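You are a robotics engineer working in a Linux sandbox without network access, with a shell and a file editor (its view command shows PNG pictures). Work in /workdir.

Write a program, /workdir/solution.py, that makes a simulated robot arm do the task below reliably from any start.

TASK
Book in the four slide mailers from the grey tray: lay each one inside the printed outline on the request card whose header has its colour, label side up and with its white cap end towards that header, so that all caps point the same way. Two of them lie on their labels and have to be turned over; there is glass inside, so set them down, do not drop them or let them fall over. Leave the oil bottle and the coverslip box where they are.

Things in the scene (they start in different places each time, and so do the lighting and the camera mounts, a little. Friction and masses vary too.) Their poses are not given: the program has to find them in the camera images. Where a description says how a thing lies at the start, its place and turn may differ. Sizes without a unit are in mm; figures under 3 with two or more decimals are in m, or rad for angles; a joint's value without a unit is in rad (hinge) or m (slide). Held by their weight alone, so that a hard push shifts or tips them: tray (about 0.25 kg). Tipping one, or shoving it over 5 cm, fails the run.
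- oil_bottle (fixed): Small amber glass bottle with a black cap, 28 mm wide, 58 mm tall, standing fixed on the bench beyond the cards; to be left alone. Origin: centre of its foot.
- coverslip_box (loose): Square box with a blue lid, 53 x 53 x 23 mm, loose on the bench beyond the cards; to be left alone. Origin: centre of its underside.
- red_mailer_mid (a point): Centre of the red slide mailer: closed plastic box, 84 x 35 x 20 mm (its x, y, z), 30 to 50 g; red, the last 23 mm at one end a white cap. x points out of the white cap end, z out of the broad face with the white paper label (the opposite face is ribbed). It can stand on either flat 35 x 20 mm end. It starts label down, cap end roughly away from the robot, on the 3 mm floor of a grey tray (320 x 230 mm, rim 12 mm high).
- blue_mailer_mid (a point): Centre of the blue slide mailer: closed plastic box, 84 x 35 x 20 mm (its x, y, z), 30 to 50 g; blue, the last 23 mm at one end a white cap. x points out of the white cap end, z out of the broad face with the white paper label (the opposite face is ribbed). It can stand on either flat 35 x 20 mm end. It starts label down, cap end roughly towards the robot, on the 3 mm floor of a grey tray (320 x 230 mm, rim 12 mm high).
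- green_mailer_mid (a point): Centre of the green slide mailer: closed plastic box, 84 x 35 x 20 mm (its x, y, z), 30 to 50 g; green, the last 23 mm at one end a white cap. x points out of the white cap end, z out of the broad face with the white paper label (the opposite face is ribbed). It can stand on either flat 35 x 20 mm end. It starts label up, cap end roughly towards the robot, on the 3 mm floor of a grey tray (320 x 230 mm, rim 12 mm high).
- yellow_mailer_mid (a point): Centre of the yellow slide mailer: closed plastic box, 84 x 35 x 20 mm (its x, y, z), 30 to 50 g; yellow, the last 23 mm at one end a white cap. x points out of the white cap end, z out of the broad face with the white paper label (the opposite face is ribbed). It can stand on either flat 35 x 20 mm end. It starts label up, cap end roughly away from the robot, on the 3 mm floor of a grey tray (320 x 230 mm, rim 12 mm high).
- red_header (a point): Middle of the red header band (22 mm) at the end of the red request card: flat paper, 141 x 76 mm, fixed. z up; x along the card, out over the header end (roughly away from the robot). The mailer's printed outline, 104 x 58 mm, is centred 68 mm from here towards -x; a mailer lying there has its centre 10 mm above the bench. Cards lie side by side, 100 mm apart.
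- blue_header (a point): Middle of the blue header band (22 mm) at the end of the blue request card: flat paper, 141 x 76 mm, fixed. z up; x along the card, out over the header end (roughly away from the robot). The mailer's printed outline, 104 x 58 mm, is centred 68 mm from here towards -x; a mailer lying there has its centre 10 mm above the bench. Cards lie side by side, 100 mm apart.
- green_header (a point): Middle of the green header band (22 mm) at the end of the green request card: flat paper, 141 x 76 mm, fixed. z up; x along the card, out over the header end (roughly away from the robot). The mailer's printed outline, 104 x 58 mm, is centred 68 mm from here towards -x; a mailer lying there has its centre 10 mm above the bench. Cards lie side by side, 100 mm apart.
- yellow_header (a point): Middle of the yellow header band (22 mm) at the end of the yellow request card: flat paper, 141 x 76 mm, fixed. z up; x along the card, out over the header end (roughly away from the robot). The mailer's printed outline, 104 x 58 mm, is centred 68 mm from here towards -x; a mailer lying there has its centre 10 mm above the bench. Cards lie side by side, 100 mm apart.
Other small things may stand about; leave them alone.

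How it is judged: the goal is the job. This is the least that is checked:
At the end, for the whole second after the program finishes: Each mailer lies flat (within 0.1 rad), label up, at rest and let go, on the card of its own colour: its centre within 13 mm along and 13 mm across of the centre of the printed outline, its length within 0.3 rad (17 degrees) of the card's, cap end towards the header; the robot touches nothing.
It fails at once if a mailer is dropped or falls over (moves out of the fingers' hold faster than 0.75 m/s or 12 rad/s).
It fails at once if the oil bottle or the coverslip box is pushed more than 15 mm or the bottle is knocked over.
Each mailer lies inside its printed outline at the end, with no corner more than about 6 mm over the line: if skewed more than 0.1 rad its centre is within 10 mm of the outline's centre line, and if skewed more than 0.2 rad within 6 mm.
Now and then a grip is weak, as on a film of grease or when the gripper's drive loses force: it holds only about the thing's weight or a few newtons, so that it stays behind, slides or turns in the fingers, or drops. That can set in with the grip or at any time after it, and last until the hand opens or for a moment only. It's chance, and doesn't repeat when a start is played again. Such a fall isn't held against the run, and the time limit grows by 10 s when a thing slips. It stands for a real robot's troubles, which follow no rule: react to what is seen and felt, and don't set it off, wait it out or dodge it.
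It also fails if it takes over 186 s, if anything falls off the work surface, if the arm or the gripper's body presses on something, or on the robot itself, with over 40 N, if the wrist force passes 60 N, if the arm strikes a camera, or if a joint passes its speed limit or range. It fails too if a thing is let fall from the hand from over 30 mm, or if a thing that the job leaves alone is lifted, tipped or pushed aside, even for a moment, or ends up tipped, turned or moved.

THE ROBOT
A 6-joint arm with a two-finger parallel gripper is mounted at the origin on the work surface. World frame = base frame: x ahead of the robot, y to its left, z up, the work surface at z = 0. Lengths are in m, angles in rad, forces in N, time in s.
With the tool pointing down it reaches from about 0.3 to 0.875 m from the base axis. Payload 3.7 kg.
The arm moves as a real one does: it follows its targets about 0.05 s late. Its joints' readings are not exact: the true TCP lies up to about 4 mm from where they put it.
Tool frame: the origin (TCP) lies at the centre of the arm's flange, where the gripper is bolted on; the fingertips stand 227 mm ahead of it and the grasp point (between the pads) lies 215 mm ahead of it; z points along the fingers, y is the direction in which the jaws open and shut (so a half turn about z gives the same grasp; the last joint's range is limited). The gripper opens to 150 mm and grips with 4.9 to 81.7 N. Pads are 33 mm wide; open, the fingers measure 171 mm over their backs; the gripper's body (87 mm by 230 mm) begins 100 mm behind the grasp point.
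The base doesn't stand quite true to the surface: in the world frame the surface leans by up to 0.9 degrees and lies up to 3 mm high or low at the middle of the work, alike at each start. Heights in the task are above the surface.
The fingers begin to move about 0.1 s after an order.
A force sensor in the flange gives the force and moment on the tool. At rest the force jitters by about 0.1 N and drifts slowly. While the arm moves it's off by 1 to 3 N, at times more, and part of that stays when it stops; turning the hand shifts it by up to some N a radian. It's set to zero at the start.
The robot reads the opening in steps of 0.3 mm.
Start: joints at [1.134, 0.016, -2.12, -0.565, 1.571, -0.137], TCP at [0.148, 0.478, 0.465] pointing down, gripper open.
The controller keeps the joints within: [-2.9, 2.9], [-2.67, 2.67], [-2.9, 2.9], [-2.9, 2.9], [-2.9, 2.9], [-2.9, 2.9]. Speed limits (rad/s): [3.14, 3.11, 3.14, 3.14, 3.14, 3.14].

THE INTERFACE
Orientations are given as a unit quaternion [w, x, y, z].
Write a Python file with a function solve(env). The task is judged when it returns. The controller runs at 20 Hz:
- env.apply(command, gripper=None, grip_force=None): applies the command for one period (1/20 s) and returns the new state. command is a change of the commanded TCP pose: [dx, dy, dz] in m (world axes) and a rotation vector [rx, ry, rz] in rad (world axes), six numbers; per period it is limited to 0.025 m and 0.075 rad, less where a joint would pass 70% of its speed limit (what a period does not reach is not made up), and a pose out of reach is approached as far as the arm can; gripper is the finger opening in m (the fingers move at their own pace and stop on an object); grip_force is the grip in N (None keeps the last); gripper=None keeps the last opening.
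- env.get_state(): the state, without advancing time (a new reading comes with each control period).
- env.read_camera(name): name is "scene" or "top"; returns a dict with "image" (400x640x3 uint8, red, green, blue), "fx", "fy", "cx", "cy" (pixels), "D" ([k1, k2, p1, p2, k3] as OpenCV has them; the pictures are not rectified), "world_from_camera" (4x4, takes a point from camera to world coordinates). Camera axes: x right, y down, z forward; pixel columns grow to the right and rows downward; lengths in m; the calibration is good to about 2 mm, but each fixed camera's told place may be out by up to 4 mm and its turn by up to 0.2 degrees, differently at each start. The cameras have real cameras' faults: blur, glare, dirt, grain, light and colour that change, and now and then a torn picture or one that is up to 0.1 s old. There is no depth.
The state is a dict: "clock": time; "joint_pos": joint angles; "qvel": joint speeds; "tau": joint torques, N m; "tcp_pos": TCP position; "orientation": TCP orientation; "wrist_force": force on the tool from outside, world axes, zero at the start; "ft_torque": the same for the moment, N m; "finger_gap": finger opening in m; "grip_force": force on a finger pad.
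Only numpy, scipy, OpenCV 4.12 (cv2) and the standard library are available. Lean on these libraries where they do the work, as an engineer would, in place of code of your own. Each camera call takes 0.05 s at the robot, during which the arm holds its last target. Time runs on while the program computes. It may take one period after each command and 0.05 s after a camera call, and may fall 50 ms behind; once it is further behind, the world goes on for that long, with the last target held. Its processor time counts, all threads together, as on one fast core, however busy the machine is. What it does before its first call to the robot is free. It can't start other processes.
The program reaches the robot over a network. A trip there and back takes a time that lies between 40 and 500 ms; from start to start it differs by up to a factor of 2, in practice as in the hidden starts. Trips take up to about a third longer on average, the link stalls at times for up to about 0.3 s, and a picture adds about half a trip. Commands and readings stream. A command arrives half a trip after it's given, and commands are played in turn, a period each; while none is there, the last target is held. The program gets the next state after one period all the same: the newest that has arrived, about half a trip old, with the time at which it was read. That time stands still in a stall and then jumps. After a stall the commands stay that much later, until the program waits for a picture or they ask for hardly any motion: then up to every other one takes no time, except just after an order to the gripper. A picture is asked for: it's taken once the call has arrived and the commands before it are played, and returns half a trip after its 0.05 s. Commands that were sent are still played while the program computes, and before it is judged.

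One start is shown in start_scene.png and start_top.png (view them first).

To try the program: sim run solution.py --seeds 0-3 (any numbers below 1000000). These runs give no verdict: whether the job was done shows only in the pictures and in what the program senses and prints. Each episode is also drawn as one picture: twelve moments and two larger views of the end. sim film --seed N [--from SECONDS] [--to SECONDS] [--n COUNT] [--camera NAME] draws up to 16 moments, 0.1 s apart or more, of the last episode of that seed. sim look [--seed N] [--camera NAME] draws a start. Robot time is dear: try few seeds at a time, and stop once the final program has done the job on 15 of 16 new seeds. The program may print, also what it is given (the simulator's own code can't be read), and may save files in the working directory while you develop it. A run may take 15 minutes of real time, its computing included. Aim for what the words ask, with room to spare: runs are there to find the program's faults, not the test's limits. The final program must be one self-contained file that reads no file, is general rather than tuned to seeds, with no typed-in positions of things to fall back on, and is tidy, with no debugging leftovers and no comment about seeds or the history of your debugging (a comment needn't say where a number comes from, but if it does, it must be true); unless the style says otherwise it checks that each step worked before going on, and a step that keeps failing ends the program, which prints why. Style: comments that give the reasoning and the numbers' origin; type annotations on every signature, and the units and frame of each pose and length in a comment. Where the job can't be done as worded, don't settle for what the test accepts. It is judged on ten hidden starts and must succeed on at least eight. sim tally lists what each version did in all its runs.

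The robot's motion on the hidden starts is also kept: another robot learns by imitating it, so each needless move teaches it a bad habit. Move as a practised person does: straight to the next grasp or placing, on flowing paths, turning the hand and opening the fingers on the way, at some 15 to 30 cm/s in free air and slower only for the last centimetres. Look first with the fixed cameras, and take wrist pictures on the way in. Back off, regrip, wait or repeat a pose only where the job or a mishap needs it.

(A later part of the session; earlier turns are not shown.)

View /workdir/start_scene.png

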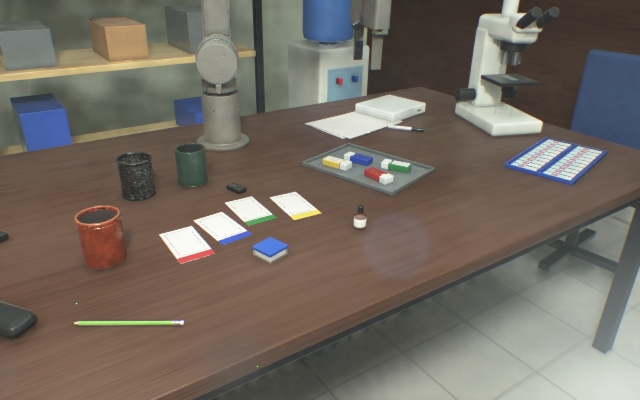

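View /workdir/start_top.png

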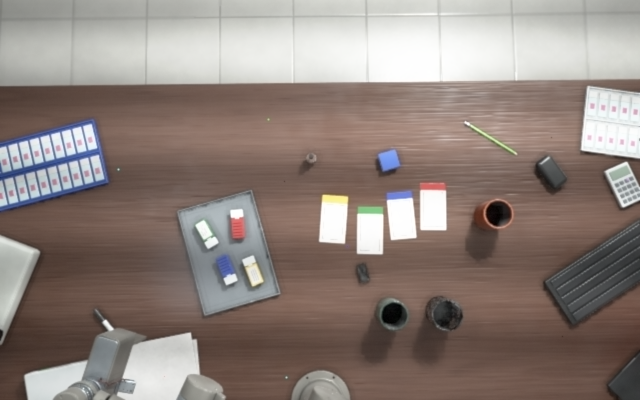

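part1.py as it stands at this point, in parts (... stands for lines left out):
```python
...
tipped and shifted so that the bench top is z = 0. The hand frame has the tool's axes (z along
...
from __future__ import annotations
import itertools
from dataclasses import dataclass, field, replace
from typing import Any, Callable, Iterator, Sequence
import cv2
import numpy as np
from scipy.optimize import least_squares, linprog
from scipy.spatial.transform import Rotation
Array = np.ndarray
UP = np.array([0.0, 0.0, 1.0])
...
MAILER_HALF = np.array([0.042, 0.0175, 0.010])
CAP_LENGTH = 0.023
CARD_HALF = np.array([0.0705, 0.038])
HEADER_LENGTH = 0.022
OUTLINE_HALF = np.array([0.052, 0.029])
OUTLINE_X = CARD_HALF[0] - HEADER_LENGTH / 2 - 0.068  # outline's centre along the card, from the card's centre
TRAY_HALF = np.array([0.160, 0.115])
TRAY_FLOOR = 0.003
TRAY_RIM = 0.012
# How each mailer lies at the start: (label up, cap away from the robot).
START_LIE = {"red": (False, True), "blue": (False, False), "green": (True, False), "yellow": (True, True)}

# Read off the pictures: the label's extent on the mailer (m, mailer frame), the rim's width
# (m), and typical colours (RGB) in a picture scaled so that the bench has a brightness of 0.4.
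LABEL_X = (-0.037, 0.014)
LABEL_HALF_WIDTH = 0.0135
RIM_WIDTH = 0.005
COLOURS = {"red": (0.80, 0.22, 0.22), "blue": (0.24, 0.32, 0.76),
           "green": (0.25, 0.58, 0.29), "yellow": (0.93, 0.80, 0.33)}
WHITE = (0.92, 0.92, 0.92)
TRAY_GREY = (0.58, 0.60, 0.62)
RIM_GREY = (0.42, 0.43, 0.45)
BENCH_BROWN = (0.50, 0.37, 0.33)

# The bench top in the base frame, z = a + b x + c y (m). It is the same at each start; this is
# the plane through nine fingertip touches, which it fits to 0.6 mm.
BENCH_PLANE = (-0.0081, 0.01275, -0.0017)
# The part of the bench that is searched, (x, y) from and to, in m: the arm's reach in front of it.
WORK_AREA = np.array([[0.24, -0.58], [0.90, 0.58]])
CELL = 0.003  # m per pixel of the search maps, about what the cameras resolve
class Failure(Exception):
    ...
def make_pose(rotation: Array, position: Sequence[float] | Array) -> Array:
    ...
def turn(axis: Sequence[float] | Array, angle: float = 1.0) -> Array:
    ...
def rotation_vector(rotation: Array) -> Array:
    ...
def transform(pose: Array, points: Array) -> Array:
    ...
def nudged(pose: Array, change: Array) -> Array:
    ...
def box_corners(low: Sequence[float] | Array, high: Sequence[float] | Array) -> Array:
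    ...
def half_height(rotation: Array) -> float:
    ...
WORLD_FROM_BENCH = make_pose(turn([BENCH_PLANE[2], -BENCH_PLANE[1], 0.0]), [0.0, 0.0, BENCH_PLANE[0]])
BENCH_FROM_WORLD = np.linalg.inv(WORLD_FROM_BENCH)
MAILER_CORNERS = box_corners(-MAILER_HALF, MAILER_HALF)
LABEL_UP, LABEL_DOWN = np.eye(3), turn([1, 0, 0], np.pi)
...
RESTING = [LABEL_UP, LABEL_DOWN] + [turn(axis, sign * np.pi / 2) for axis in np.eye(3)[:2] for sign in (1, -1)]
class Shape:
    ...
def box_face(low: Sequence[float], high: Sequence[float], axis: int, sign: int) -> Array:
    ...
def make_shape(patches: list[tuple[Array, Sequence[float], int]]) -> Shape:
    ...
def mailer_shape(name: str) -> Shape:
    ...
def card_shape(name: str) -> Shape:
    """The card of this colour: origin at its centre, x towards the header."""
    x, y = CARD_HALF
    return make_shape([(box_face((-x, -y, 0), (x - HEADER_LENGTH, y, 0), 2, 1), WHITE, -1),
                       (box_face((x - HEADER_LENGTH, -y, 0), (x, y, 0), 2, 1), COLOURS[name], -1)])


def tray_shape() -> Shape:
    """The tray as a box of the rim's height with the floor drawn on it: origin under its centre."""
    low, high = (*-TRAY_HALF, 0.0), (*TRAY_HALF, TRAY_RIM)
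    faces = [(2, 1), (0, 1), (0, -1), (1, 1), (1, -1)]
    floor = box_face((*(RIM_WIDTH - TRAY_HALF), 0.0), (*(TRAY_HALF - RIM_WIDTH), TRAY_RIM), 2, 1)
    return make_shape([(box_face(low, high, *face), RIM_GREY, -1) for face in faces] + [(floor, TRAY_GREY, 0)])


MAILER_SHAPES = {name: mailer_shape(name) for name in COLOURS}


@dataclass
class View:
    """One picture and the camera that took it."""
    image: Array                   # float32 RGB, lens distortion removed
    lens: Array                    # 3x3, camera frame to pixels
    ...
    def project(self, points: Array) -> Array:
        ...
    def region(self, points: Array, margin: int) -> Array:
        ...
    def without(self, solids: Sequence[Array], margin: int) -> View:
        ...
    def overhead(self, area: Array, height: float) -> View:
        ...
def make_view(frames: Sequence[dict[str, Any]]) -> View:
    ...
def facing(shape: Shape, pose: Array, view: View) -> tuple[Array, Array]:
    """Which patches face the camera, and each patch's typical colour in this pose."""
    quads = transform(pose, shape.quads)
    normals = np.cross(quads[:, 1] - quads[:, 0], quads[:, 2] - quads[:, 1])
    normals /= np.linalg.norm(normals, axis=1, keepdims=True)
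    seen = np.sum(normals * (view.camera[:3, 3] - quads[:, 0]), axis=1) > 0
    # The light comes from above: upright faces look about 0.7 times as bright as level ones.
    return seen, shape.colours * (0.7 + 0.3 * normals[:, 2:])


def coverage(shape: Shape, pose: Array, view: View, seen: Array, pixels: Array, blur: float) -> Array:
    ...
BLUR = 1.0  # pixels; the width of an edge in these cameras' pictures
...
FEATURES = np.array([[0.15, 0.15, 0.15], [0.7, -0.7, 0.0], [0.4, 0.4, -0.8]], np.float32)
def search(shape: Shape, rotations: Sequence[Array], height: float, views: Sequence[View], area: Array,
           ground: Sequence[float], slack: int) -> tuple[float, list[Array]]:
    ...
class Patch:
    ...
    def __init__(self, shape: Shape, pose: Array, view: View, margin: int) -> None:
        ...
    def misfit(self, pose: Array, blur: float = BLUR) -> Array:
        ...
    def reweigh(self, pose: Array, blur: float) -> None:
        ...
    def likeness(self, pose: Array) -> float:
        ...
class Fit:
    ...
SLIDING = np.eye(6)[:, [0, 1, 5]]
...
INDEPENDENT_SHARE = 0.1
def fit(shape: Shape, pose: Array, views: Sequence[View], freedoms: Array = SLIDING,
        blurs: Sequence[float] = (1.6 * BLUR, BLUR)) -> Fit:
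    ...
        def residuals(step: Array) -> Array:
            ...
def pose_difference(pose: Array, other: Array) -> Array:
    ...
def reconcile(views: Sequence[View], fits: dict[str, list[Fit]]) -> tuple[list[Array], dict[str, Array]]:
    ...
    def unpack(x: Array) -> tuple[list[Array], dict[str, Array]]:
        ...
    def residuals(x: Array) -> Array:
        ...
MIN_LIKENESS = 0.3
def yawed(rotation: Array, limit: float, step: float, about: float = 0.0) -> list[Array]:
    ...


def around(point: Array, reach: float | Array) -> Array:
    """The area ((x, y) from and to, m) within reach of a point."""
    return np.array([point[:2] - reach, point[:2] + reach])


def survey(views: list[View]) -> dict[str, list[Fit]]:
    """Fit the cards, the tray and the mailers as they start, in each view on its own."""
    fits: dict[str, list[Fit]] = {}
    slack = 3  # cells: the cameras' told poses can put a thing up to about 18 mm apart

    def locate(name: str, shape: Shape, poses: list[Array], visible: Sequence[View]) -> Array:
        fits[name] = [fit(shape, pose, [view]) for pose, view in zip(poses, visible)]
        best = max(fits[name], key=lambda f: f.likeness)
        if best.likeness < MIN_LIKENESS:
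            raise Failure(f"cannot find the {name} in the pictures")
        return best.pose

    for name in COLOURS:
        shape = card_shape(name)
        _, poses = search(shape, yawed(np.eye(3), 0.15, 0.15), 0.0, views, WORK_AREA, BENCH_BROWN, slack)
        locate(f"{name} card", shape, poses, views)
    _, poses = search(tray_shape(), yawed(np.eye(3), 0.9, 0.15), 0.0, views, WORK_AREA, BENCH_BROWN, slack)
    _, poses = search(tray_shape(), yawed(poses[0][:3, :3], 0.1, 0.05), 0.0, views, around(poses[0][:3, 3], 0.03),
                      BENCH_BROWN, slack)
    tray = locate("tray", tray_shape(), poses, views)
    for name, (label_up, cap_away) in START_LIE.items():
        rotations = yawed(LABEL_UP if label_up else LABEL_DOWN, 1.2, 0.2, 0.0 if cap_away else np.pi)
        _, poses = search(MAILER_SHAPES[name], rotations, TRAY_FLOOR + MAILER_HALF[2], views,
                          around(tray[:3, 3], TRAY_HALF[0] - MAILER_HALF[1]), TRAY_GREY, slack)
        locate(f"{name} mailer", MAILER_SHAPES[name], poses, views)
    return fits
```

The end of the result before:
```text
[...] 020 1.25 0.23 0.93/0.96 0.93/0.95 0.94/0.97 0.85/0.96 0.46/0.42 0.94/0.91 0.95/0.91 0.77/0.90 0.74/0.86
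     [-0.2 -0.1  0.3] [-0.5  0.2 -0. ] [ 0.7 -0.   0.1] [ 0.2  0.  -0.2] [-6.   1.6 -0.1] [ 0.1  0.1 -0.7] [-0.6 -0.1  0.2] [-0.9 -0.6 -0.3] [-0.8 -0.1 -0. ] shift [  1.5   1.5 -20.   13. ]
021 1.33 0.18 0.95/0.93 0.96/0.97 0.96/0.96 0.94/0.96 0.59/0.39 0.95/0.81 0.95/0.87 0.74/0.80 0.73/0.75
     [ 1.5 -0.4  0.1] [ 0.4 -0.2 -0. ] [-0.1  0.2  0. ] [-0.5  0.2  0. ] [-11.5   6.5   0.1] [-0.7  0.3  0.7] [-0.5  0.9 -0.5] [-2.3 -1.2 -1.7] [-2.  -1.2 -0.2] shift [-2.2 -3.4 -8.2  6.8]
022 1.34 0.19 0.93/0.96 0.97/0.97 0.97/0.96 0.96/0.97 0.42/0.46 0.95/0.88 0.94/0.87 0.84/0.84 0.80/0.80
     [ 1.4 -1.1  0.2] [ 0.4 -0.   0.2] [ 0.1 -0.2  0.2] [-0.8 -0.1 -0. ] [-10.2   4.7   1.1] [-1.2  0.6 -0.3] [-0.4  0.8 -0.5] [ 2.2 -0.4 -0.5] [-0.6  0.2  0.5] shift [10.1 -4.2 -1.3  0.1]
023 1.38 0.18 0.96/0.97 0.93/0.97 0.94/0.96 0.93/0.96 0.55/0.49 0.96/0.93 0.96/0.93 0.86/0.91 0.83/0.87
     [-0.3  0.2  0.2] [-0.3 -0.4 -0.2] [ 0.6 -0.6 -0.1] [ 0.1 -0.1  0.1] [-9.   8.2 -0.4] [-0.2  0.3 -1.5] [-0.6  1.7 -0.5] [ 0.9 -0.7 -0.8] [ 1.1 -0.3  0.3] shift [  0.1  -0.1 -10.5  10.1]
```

```bash
cd /workdir; cat > avg.py <<'E'
from part1 import *
import pickle
R=pickle.load(open('data/fits.pkl','rb'))
def avg(name,cam,z,hx,hy,res):
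    g=np.stack(np.meshgrid(np.arange(-hx,hx,res),np.arange(-hy,hy,res)),-1);g=np.dstack([g,np.full(g.shape[:2],z)])
    o=[]
    for v,p in R.values():
        u=v[cam].project(transform(p[name],g)).astype('float32');o.append(cv2.remap(v[cam].image,u,None,cv2.INTER_CUBIC))
    return np.median(o,0)
rows=[]
for cam in (0,1):
    r=[]
    for n in COLOURS:
        a=avg(n+' mailer',cam,.01 if START_LIE[n][0] else -.01,.06,.05,.00025);print(cam,n,a[200,200].round(2),a[200,360].round(2),a[30,30].round(2))
        for x in (-42,19,42,-37,14): a[:30,int((x+60)*4)]=0
        for y in (-17.5,17.5,13.5,-13.5): a[int((y+50)*4),:30]=0
        r.append(a)
    rows.append(np.hstack(r))
a=avg('tray',0,.012,.192,.14,.0004)[:700,:960];b=avg('tray',1,.012,.192,.14,.0004)[:700,:960]
for i in (a,b):
    i[:40,80]=i[:40,880]=1;i[62,:40]=i[637,:40]=1
rows.append(np.hstack([a,b]))
for n in COLOURS: print(n,avg(n+' card',0,0,.07,.03,.001)[30,[60,130]].round(2))
cv2.imwrite('data/m.png',(np.vstack(rows)*220).clip(0,255)[...,::-1].astype('uint8'))
E
python3 avg.py
```

View /workdir/data/m.png

View /workdir/data/o0.png

```text
0 red [0.73 0.39 0.39] [0.86 0.86 0.86] [0.58 0.58 0.6 ]
0 blue [0.37 0.45 0.71] [0.85 0.85 0.85] [0.58 0.6  0.61]
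0 green [0.85 0.84 0.84] [0.85 0.86 0.85] [0.55 0.56 0.57]
0 yellow [0.83 0.83 0.82] [0.85 0.84 0.84] [0.61 0.62 0.63]
1 red [0.77 0.44 0.44] [0.91 0.89 0.89] [0.52 0.52 0.45]
1 blue [0.47 0.52 0.73] [0.89 0.89 0.89] [0.39 0.36 0.49]
1 green [0.89 0.88 0.89] [0.9  0.89 0.89] [0.46 0.47 0.47]
1 yellow [0.89 0.89 0.88] [0.9  0.9  0.89] [0.49 0.49 0.5 ]
red [[0.86 0.86 0.86]
 [0.79 0.42 0.43]]
blue [[0.86 0.86 0.86]
 [0.41 0.48 0.77]]
green [[0.86 0.86 0.86]
 [0.43 0.65 0.45]]
yellow [[0.85 0.85 0.85]
 [0.85 0.83 0.52]]
```

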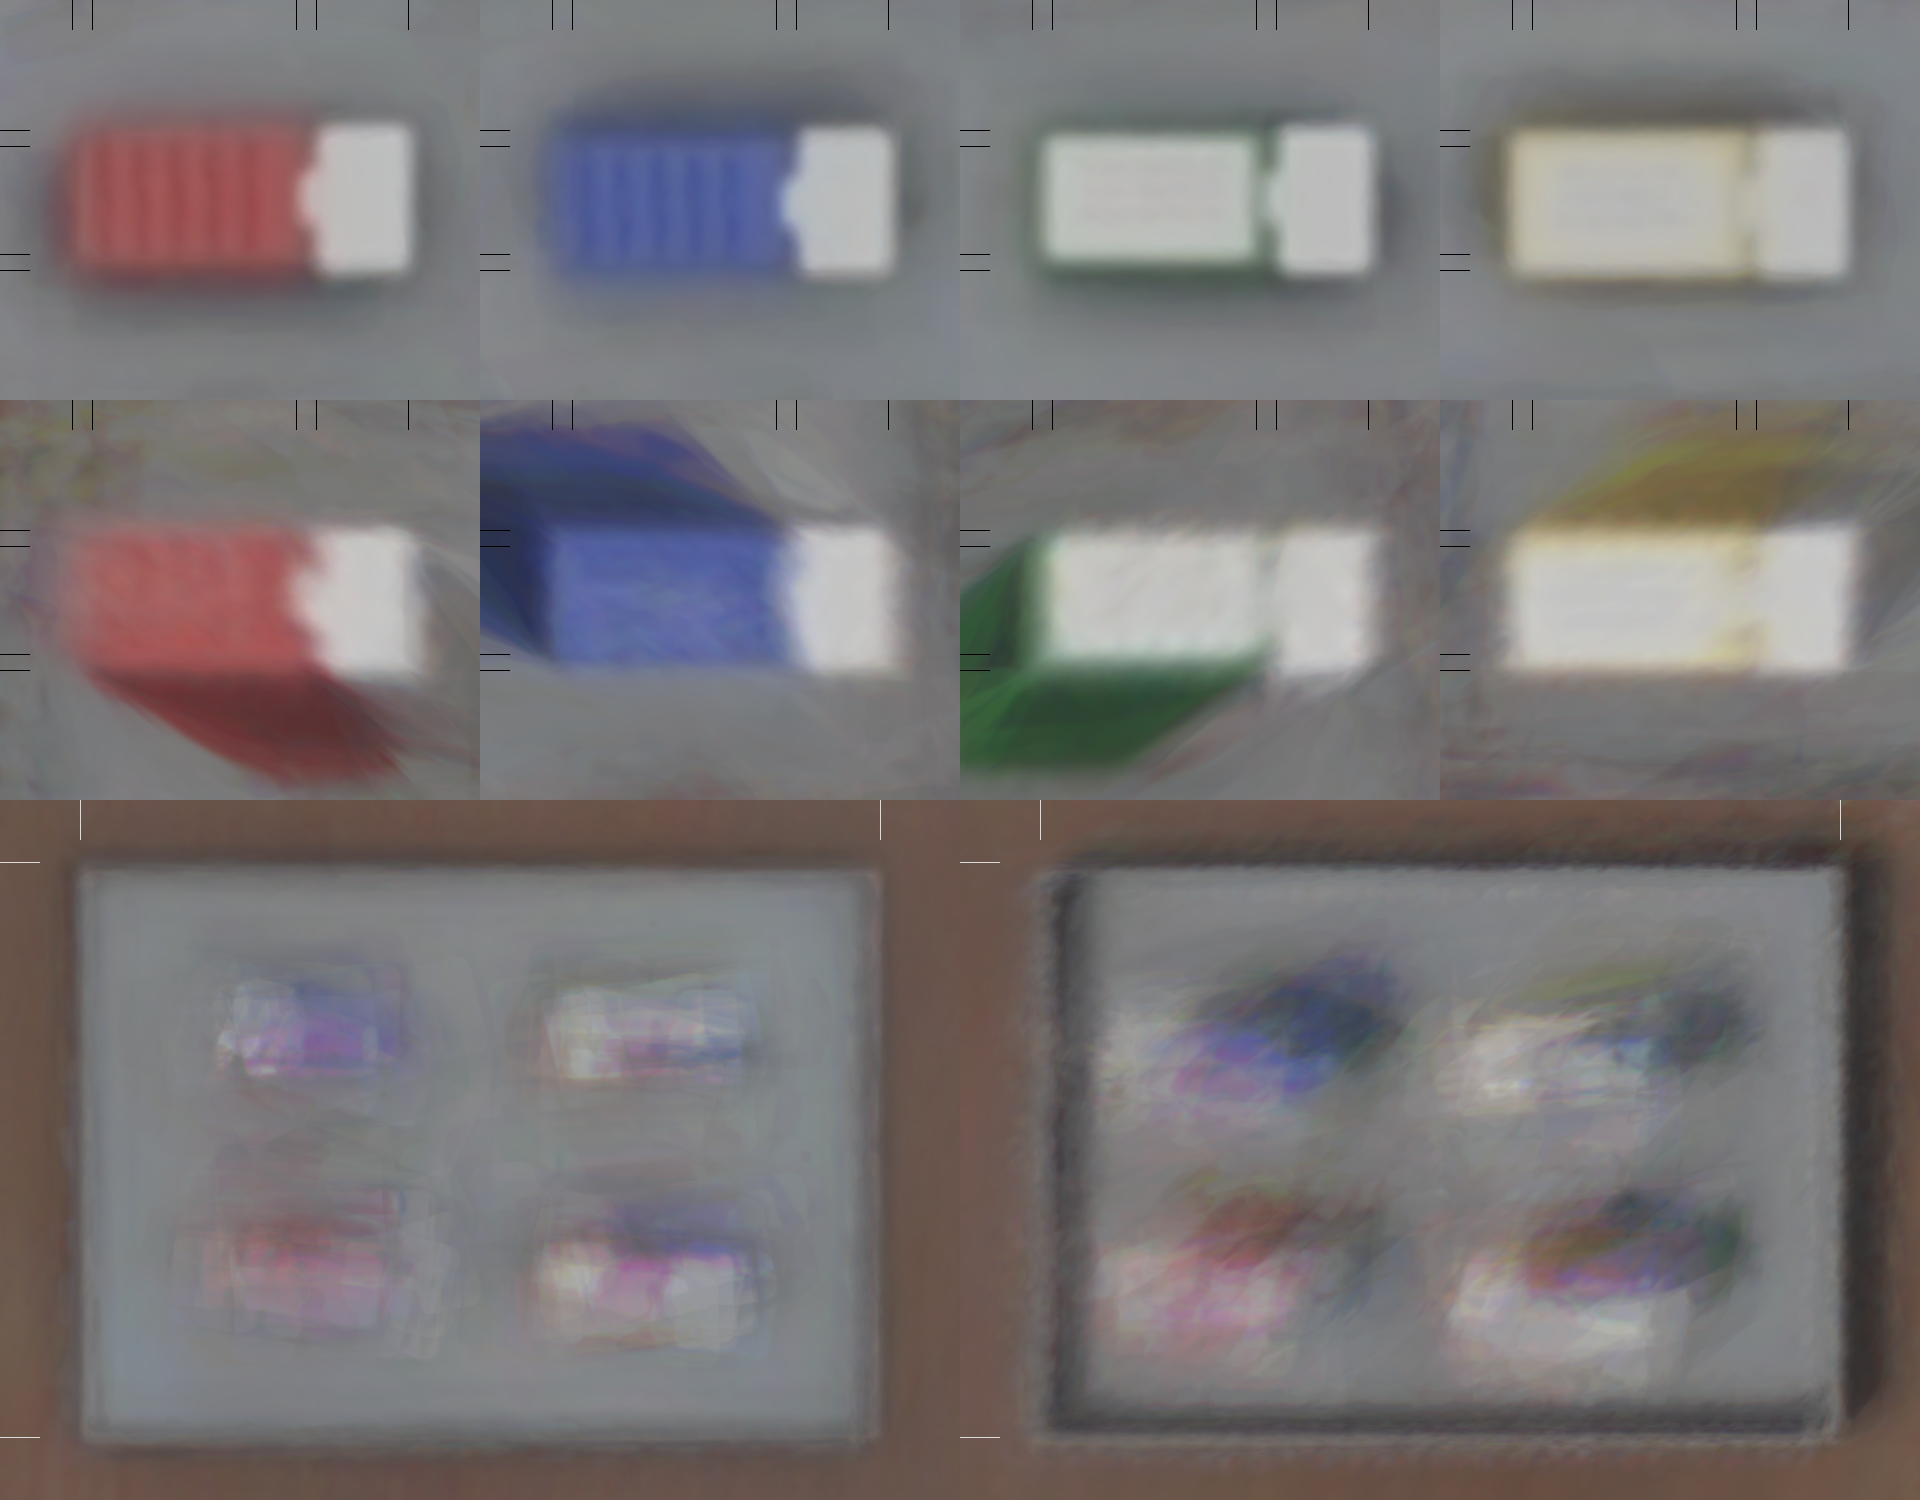

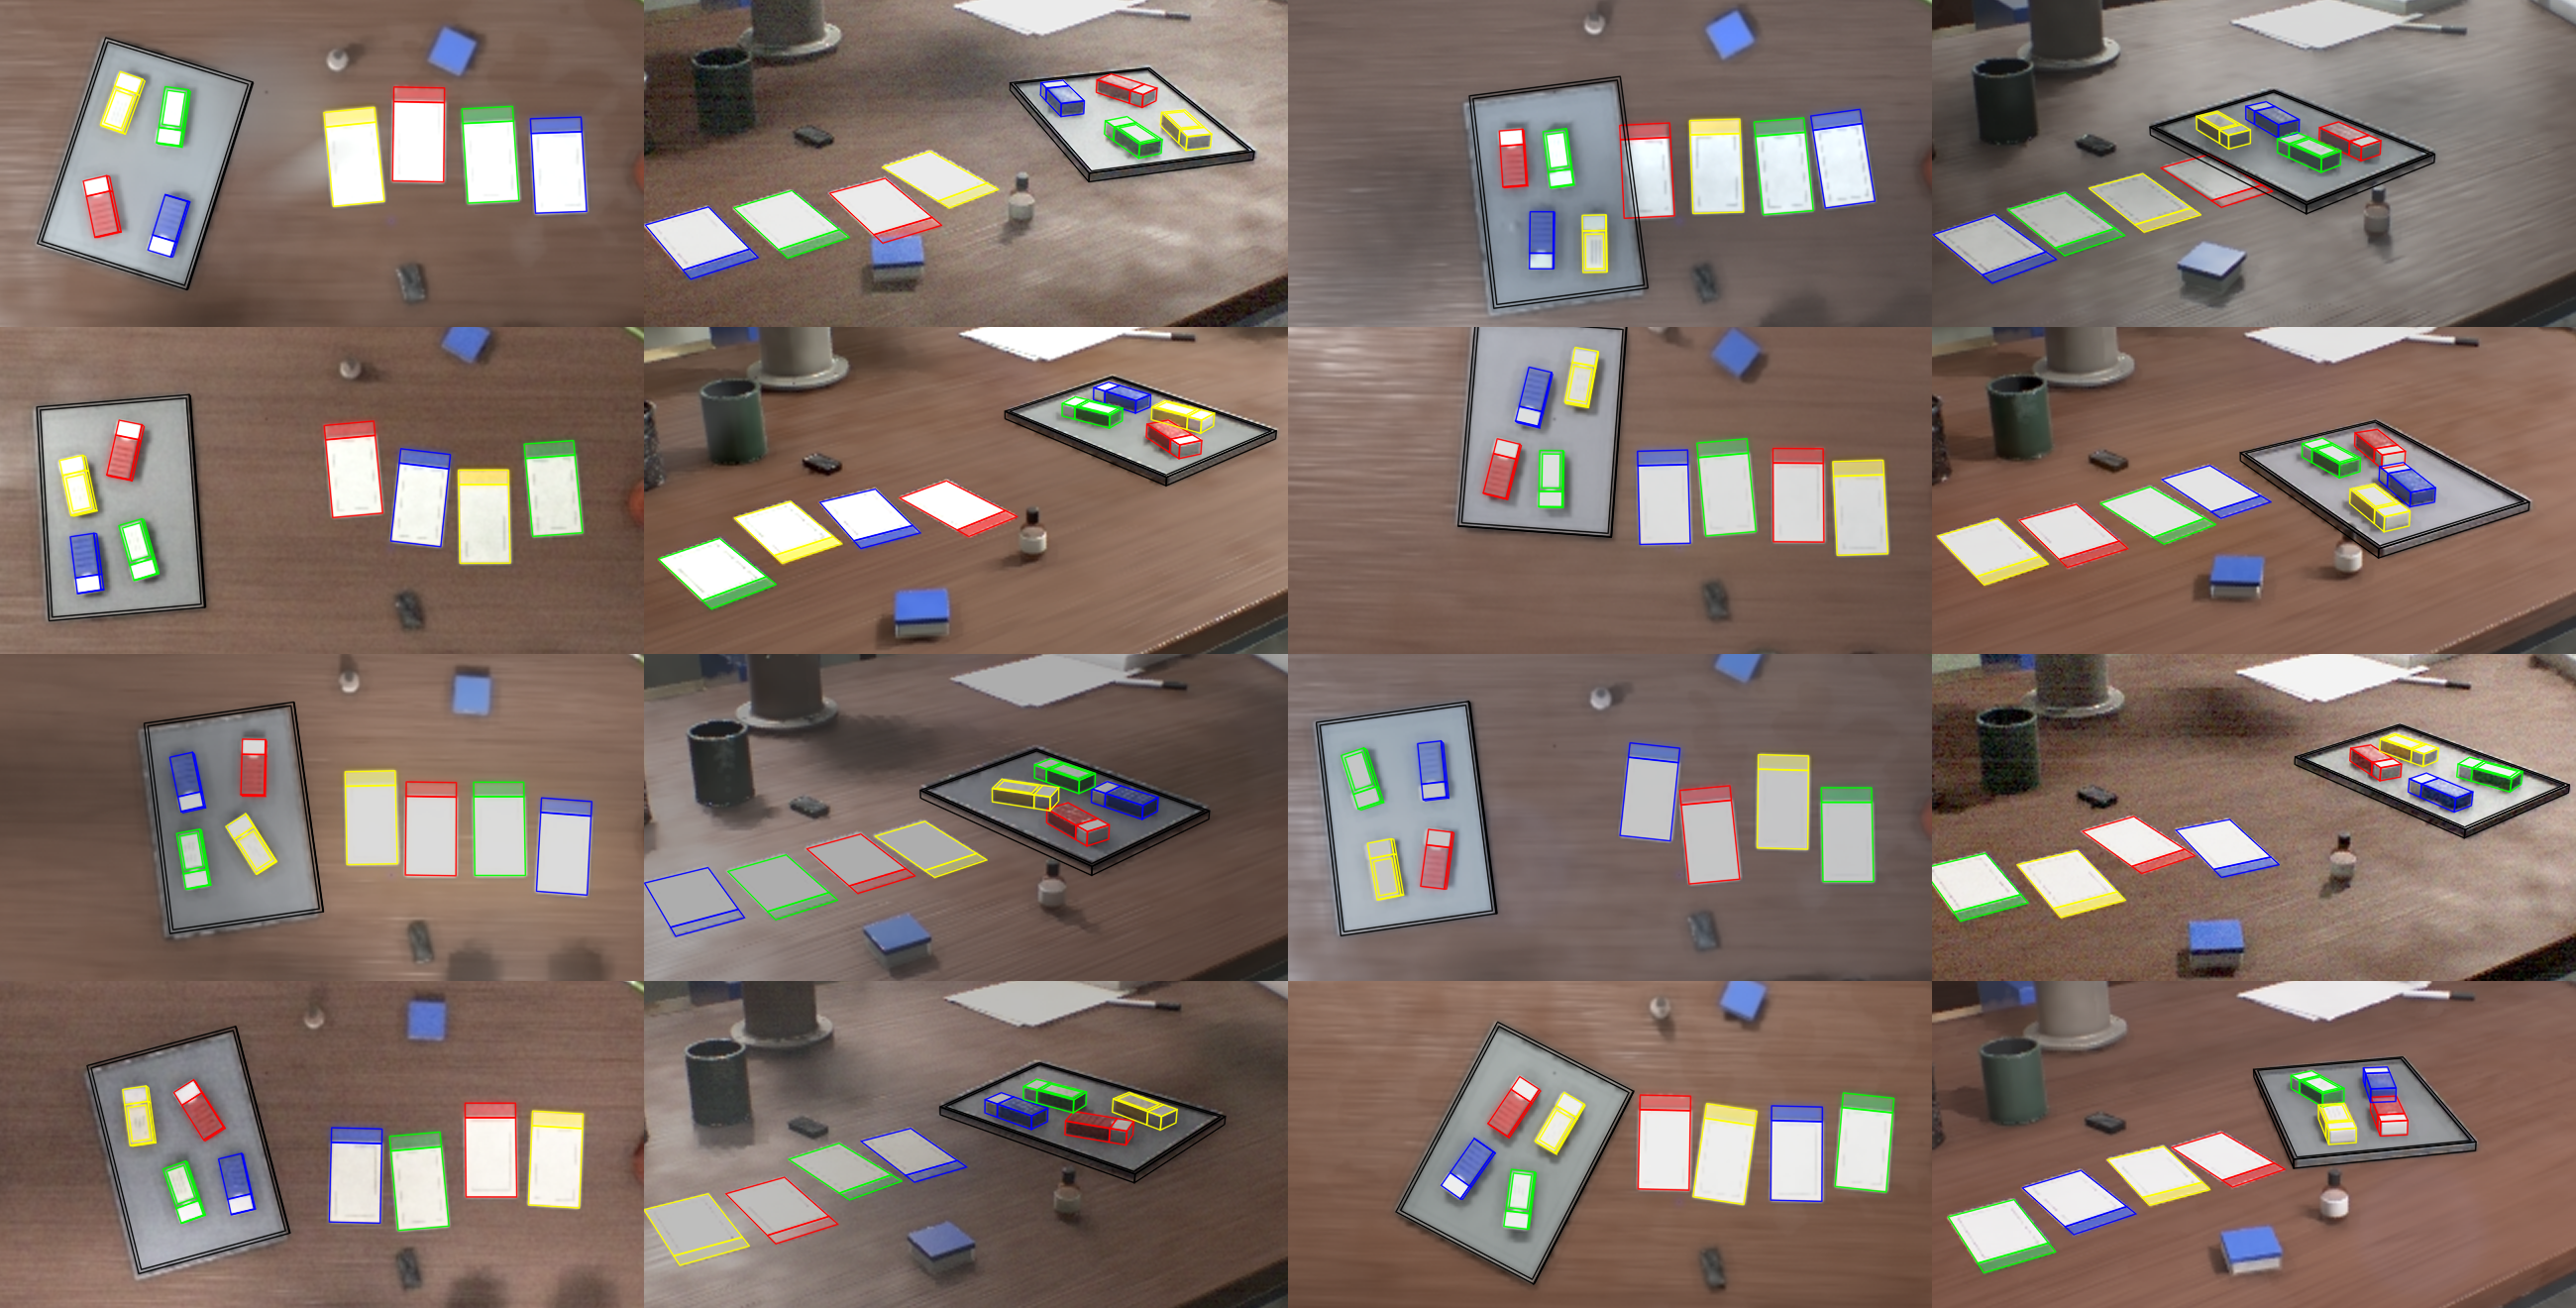

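```bash
cd /workdir; python3 - <<'E'
s=open('part1.py').read()
def rep(a,b):
    global s
    assert a in s,a
    s=s.replace(a,b)
rep('''LABEL_X = (-0.037, 0.014)
LABEL_HALF_WIDTH = 0.0135
RIM_WIDTH = 0.005
COLOURS = {"red": (0.80, 0.22, 0.22), "blue": (0.24, 0.32, 0.76),
           "green": (0.25, 0.58, 0.29), "yellow": (0.93, 0.80, 0.33)}
WHITE = (0.92, 0.92, 0.92)
TRAY_GREY = (0.58, 0.60, 0.62)
RIM_GREY = (0.42, 0.43, 0.45)
BENCH_BROWN = (0.50, 0.37, 0.33)''','''LABEL_X = (-0.039, 0.014)
LABEL_HALF_WIDTH = 0.015
RIM_WIDTH = 0.003
COLOURS = {"red": (0.76, 0.36, 0.36), "blue": (0.36, 0.43, 0.74),
           "green": (0.36, 0.62, 0.39), "yellow": (0.87, 0.79, 0.42)}
WHITE = (0.87, 0.87, 0.87)
TRAY_GREY = (0.58, 0.59, 0.61)
BENCH_BROWN = (0.49, 0.37, 0.33)''')
a=s.index('def tray_shape');b=s.index('MAILER_SHAPES =')
s=s[:a]+'''def tray_shape() -> Shape:
    """The tray, origin under its centre: a box with its opening and the inner walls drawn on top."""
    walls = [(0, 1), (0, -1), (1, 1), (1, -1)]
    outer = (*-TRAY_HALF, 0.0), (*TRAY_HALF, TRAY_RIM)
    inner = (*(RIM_WIDTH - TRAY_HALF), TRAY_FLOOR), (*(TRAY_HALF - RIM_WIDTH), TRAY_RIM)
    return make_shape([(box_face(*outer, 2, 1), TRAY_GREY, -1), (box_face(*inner, 2, 1), TRAY_GREY, 0)]
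                      + [(box_face(*inner, *wall)[::-1], TRAY_GREY, 1) for wall in walls]
                      + [(box_face(*outer, *wall), TRAY_GREY, -1) for wall in walls])


'''+s[b:]
rep('''about 0.7 times as bright as level ones.
    return seen, shape.colours * (0.7 + 0.3 * normals[:, 2:])''','''about 0.6 times as bright as level ones.
    return seen, shape.colours * (0.6 + 0.4 * normals[:, 2:])''')
a=s.index('def survey')
s=s[:a]+'''def survey(views: list[View]) -> dict[str, list[Fit]]:
    """Fit the cards, the tray and the mailers as they start, in each view on its own."""
    slack = 3  # cells: the cameras' told poses can put a thing up to about 18 mm apart
    shapes = {f"{name} card": card_shape(name) for name in COLOURS}
    rough = {name: search(shape, yawed(np.eye(3), 0.15, 0.15), 0.0, views, WORK_AREA, BENCH_BROWN, slack)[1]
             for name, shape in shapes.items()}
    shapes["tray"] = tray_shape()
    tray = search(shapes["tray"], yawed(np.eye(3), 0.9, 0.15), 0.0, views, WORK_AREA, BENCH_BROWN, slack)[1][0]
    rough["tray"] = search(shapes["tray"], yawed(tray[:3, :3], 0.09, 0.03), 0.0, views, around(tray[:3, 3], 0.03),
                           BENCH_BROWN, slack)[1]
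    for name, (label_up, cap_away) in START_LIE.items():
        rotations = yawed(LABEL_UP if label_up else LABEL_DOWN, 1.2, 0.2, 0.0 if cap_away else np.pi)
        shapes[f"{name} mailer"] = MAILER_SHAPES[name]
        rough[f"{name} mailer"] = search(MAILER_SHAPES[name], rotations, TRAY_FLOOR + MAILER_HALF[2], views,
                                         around(tray[:3, 3], TRAY_HALF[0] - MAILER_HALF[1]), TRAY_GREY, slack)[1]
    fits = {}
    for name, shape in shapes.items():
        # The tray is the mailers' ground; everything else can hide or adjoin the thing.
        others = [other for other in shapes if other != name and not (other == "tray" and "mailer" in name)]
        fits[name] = [fit(shape, rough[name][i],
                          [view.without([transform(rough[other][i], shapes[other].quads) for other in others], 1)])
                      for i, view in enumerate(views)]
        if max(f.likeness for f in fits[name]) < MIN_LIKENESS:
            raise Failure(f"cannot find the {name} in the pictures")
    return fits
'''
open('part1.py','w').write(s)
E
export OMP_NUM_THREADS=1 OPENBLAS_NUM_THREADS=1; python3 tp.py
```

```text
000 1.52 0.18 0.98/0.81 0.98/0.96 0.97/0.96 0.96/0.90 0.88/0.81 0.94/0.75 0.94/0.79 0.90/0.90 0.83/0.84
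     [1.3 0.1 0.3] [-0.5  0.5  0.1] [ 0.   0.5 -0. ] [ 1.5 -0.4 -0.1] [ 0.1 -2.1  0.1] [ 0.5 -0.8  4.2] [ 0.6 -1.   1.3] [0.9 0.7 0.2] [-0.8  1.7  1.4] shift [-0.3 -0.6 10.1 -9.6]
001 1.38 0.17 0.95/0.91 0.97/0.97 0.96/0.96 0.97/0.96 0.77/0.78 0.95/0.69 0.95/0.76 0.92/0.86 0.92/0.74
     [0.8 3.  1.1] [-0.2  0.5  0. ] [-0.3  0.2  0. ] [ 0.8 -0.1 -0. ] [ 0.4 -1.9 -0.2] [-2.  -0.2  1.9] [ 1.3 -0.4  1.9] [-0.2 -0.2  1.2] [-1.4 -0.1  1.5] shift [ 2.7 -5.6 -7.5  7.5]
002 1.51 0.17 0.98/0.97 0.98/0.98 0.98/0.97 0.98/0.97 0.78/0.86 0.94/0.92 0.95/0.90 0.92/0.91 0.86/0.87
     [0.2 0.  0.1] [ 0.  -0.   0.3] [-0.6 -0.2  0.2] [ 0.1 -0.2  0.1] [ 1.5 -2.6  0.2] [-2.2  0.3  2.8] [-0.1  0.2 -0.4] [1.3 0.6 0.6] [-0.1  0.9  1.5] shift [-3.1  2.8  1.6 -0.8]
003 1.45 0.16 0.98/0.98 0.98/0.98 0.98/0.98 0.98/0.98 0.85/0.88 0.95/0.90 0.95/0.89 0.92/0.89 0.88/0.85
     [-0.1 -0.1  0. ] [ 0.5 -0.2 -0.3] [ 0.4 -0.2 -0. ] [-0.4 -0.2  0.1] [ 0.1 -1.2 -0.2] [-2.5  0.3  1.3] [-0.9  1.7 -1.8] [ 0.   0.5 -1.3] [-1.1  0.7 -0.8] shift [-0.3  1.8 -6.   4. ]
004 1.40 0.22 0.97/0.93 0.97/0.88 0.97/0.90 0.95/0.90 0.77/0.71 0.96/0.91 0.95/0.89 0.94/0.88 0.92/0.88
     [ 0.6 -0.3 -0.1] [-0.4  0.4  0.3] [-0.5 -0.   0.1] [ 1.1 -0.1 -0.1] [ 4.5 -3.4  0.1] [-3.4  0.8  0.9] [-0.8  0.7  0.5] [ 1.   0.4 -0.7] [-1.1  0.3  1. ] shift [-8.1 -0.6  6.6 -2.6]
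005 1.42 0.16 0.96/0.97 0.97/0.97 0.97/0.96 0.94/0.97 0.87/0.79 0.91/0.81 0.90/0.82 0.79/0.83 0.67/0.86
     [ 0.3 -0.2 -0.2] [-0.1 -0.1 -0. ] [-0.2  0.2 -0.1] [-0.4  0.1 -0.1] [ 1.2 -1.  -0. ] [-2.9 -0.5  1.4] [ 0.2  0.  -2. ] [-1.3  1.7 -0.8] [-0.5 -0.7  2.1] shift [ 0.6 -2.5  0.1  0.8]
006 1.44 0.13 0.97/0.89 0.98/0.97 0.97/0.95 0.96/0.78 0.80/0.71 0.96/0.86 0.95/0.84 0.90/0.84 0.88/0.82
     [0.5 0.2 0.2] [ 0.8 -0.2 -0.4] [-0.  -0.2 -0. ] [0.1 0.1 0.2] [ 0.3 -1.9 -0.4] [-1.   0.5  0.1] [-0.7  1.8  1.5] [ 1.3  0.3 -1.4] [-0.9  0.7  0.7] shift [ 1.3  1.2 -1.6 -0.1]
007 1.21 0.14 0.98/0.97 0.98/0.98 0.98/0.97 0.97/0.97 0.88/0.89 0.96/0.90 0.97/0.93 0.93/0.89 0.88/0.83
     [0.8 0.  0.3] [0.2 0.  0. ] [0.1 0.1 0.1] [ 0.7 -0.1  0.3] [-2.   0.   0.1] [-1.2  0.   0.3] [-1.   0.5 -1.1] [ 0.8 -0.2 -0.6] [-0.  -0.6  0.1] shift [ 0.   2.1  3.  -5.3]
008 1.22 0.14 0.92/0.91 0.96/0.94 0.93/0.92 0.92/0.87 0.90/0.87 0.95/0.84 0.93/0.86 0.89/0.83 0.81/0.80
     [-1.   0.1 -0.1] [ 0.  -0.1 -0.2] [ 0.9  0.  -0.2] [ 0.6 -0.1 -0. ] [ 0.3  1.1 -0.3] [-1.1 -0.2  0.5] [-1.2  0.6  0.9] [ 0.5 -0.4  0.2] [-3.7  0.9  0.7] shift [  1.8   1.2 -13.4   9. ]
009 1.41 0.18 0.93/0.92 0.94/0.97 0.94/0.97 0.89/0.97 0.91/0.78 0.87/0.78 0.89/0.75 0.63/0.82 0.57/0.82
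     [1.1 0.7 0.6] [-0.2  0.2  0.1] [-1.3 -0.2  0.1] [-0.2 -0.1  0.1] [ 0.2 -0.8  0.2] [-1.9 -2.1  1.2] [ 2.9 -0.6  0.4] [ 1.7 -0.5  1.9] [0.4 0.1 2.3] shift [-1.6 -1.5  5.5 -4.1]
010 1.45 0.19 0.98/0.97 0.99/0.95 0.98/0.96 0.97/0.95 0.79/0.85 0.95/0.72 0.96/0.81 0.92/0.84 0.87/0.83
     [-0.2  0.2  0.1] [ 0.5 -0.4  0.2] [-0.4  0.2  0.1] [ 0.5 -0.1  0.4] [ 6.5 -3.6 -0. ] [-2.2  0.5  0.4] [-0.6  0.7  1.6] [-0.1 -0.   0.5] [-2.3  1.   1.8] shift [ 3.4  2.7  3.7 -3.4]
data/p_011.pkl cannot find the red card in the pictures
012 1.40 0.23 0.94/0.97 0.96/0.97 0.96/0.97 0.95/0.97 0.78/0.87 0.96/0.93 0.95/0.87 0.93/0.92 0.92/0.87
     [-0.7  0.2  0.1] [-0.5 -0.1 -0.1] [-0.  -0.1 -0.1] [ 0.6 -0.1 -0. ] [-1.7  6.7 -0.2] [ 0.2 -0.2  1.5] [0.2 0.2 0.1] [-0.5 -0.3 -0.7] [-0.2 -0.7  0.5] shift [  2.8  -2.  -12.1  17.7]
013 1.37 0.18 0.98/0.97 0.99/0.97 0.98/0.97 0.98/0.97 0.79/0.89 0.94/0.88 0.93/0.88 0.90/0.89 0.85/0.86
     [1.3 0.  0.3] [ 0.4 -0.  -0.1] [ 0.1  0.  -0.2] [-0.1 -0.1 -0. ] [-2.3 -1.2  0.1] [-2.3  0.4  1.4] [ 1.  -0.3  0.2] [ 3.2 -0.   0.2] [-0.9  1.1  1. ] shift [-1.3 -1.2 -2.9  5.9]
014 1.43 0.12 0.97/0.97 0.97/0.97 0.98/0.97 0.97/0.97 0.87/0.93 0.96/0.90 0.96/0.90 0.94/0.92 0.91/0.88
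     [-0.2  0.4  0.2] [-0.8  0.2 -0.1] [0.2 0.2 0.1] [0.4 0.2 0.1] [-0.4  0.2  0.1] [ 0.4 -1.2 -0.1] [-1.1  0.6  0.3] [0.2 0.  0.7] [ 1.2 -0.  -1.3] shift [ 1.2 -1.2  0.5 -0.8]
015 1.37 0.17 0.91/0.97 0.96/0.98 0.94/0.97 0.95/0.97 0.91/0.93 0.96/0.94 0.96/0.92 0.93/0.94 0.89/0.89
     [-0.6  0.2 -0. ] [ 0.3 -0.1 -0.1] [-0.2  0.1 -0.1] [ 0.9 -0.2  0.4] [-0.7  0.2 -0. ] [-0.6  0.2  2.1] [-1.1 -0.3  0. ] [ 0.7 -1.2  0.4] [1.  0.1 1. ] shift [ 2.6 -2.2 -4.9  2.6]
016 1.41 0.20 0.94/0.98 0.94/0.98 0.95/0.98 0.90/0.98 0.89/0.88 0.95/0.90 0.94/0.91 0.89/0.91 0.90/0.90
     [ 0.4 -0.2 -0.1] [-0.9 -0.1 -0.3] [ 0.2 -0.  -0. ] [-0.2  0.1  0.1] [ 0.3 -0.2 -0.3] [-0.2  0.9 -0.6] [-0.8  1.8  1.7] [-0.7 -0.5 -0.5] [-0.2 -0.5  0.8] shift [ 4.2  2.6 -9.4  2.6]
017 1.44 0.17 0.98/0.94 0.98/0.97 0.98/0.97 0.98/0.95 0.85/0.86 0.94/0.59 0.96/0.65 0.93/0.86 0.88/0.71
     [ 1.2 -0.1 -0.1] [-0.5  0.3 -0.2] [-0.   0.1 -0. ] [1.  0.1 0.2] [-1.1 -1.  -0.1] [ 0.6 -0.8  3.6] [ 0.  -0.2  2.6] [-1.   2.  -1.2] [-3.1  1.9  1.9] shift [  5.2  -3.4 -10.1   7.4]
018 1.48 0.17 0.86/0.96 0.86/0.89 0.81/0.95 0.86/0.97 0.89/0.80 0.89/0.82 0.90/0.87 0.61/0.86 0.80/0.82
     [1.4 0.8 0.2] [-0.1 -0.4 -0.2] [-1.5 -0.2  0. ] [1.4 0.4 0.3] [-1.7 -0.6  0. ] [-1.5  1.9 -1. ] [0.6 0.5 2.7] [ 0.9 -1.3 -0.6] [-0.8 -0.5  2. ] shift [ 3.8 -1.7 -8.2  3.6]
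019 1.30 0.21 0.96/0.96 0.97/0.97 0.95/0.96 0.95/0.94 0.84/0.89 0.95/0.94 0.96/0.91 0.94/0.92 0.91/0.89
     [ 2.7 -0.1 -0.1] [ 0.4 -0.1  0. ] [0.3 0.2 0.3] [0.1 0.1 0.2] [-7.8  3.3 -0.4] [-2.2  0.2  1.3] [ 0.5 -2.  -0.4] [ 0.4 -0.1 -0.2] [-0.5 -0.2  1.2] shift [-3.9 -2.6  4.2  5.1]
020 1.33 0.21 0.95/0.98 0.95/0.97 0.95/0.97 0.89/0.97 0.69/0.82 0.94/0.94 0.95/0.91 0.89/0.93 0.83/0.88
     [-0.1 -0.1  0.2] [-0.3  0.1 -0.1] [0.8 0.  0.1] [ 0.5  0.  -0.2] [-3.5 -0.9  0. ] [ 0.1  0.4 -0.7] [-0.5  0.1  0.2] [-0.4 -0.2 -0.2] [-0.6  0.2 -0.2] shift [  4.2   2.5 -10.3   3.7]
021 1.30 0.15 0.98/0.96 0.97/0.98 0.98/0.96 0.97/0.97 0.88/0.84 0.96/0.91 0.96/0.91 0.85/0.90 0.82/0.86
     [ 1.4 -0.3  0.1] [ 0.4 -0.2 -0. ] [-0.1  0.2  0. ] [-0.5  0.2  0. ] [ 1.3 -0.3  0.1] [-0.7  0.5  0.6] [-0.6  1.1 -0.5] [-0.9 -0.4 -1.3] [-1.9 -0.8 -0.2] shift [-2.7 -2.7  4.8  0.1]
022 1.45 0.15 0.97/0.97 0.98/0.97 0.97/0.97 0.98/0.97 0.66/0.88 0.96/0.91 0.95/0.89 0.93/0.90 0.88/0.86
     [ 1.1 -1.   0.2] [0.3 0.  0.2] [-0.  -0.1  0.2] [-0.7 -0.1 -0. ] [-3.9 -4.   0.6] [-1.9  1.  -0.2] [-0.9  1.  -0.5] [ 1.1 -0.1 -0.3] [-1.2  0.6  0.5] shift [-2.   3.3  0.4 -1.2]
023 1.51 0.16 0.98/0.97 0.96/0.97 0.96/0.97 0.96/0.97 0.90/0.92 0.97/0.90 0.96/0.91 0.92/0.91 0.91/0.85
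     [-0.4  0.3  0.2] [-0.4 -0.4 -0.2] [ 0.6 -0.6 -0.1] [ 0.1 -0.   0.1] [-0.8  0.1 -0.3] [-0.2  0.3 -1.5] [-0.6  1.7 -0.5] [ 0.8 -0.4 -0.3] [ 1.1 -0.2  0.3] shift [ 0.1  0.1 -3.2  2.6]
```

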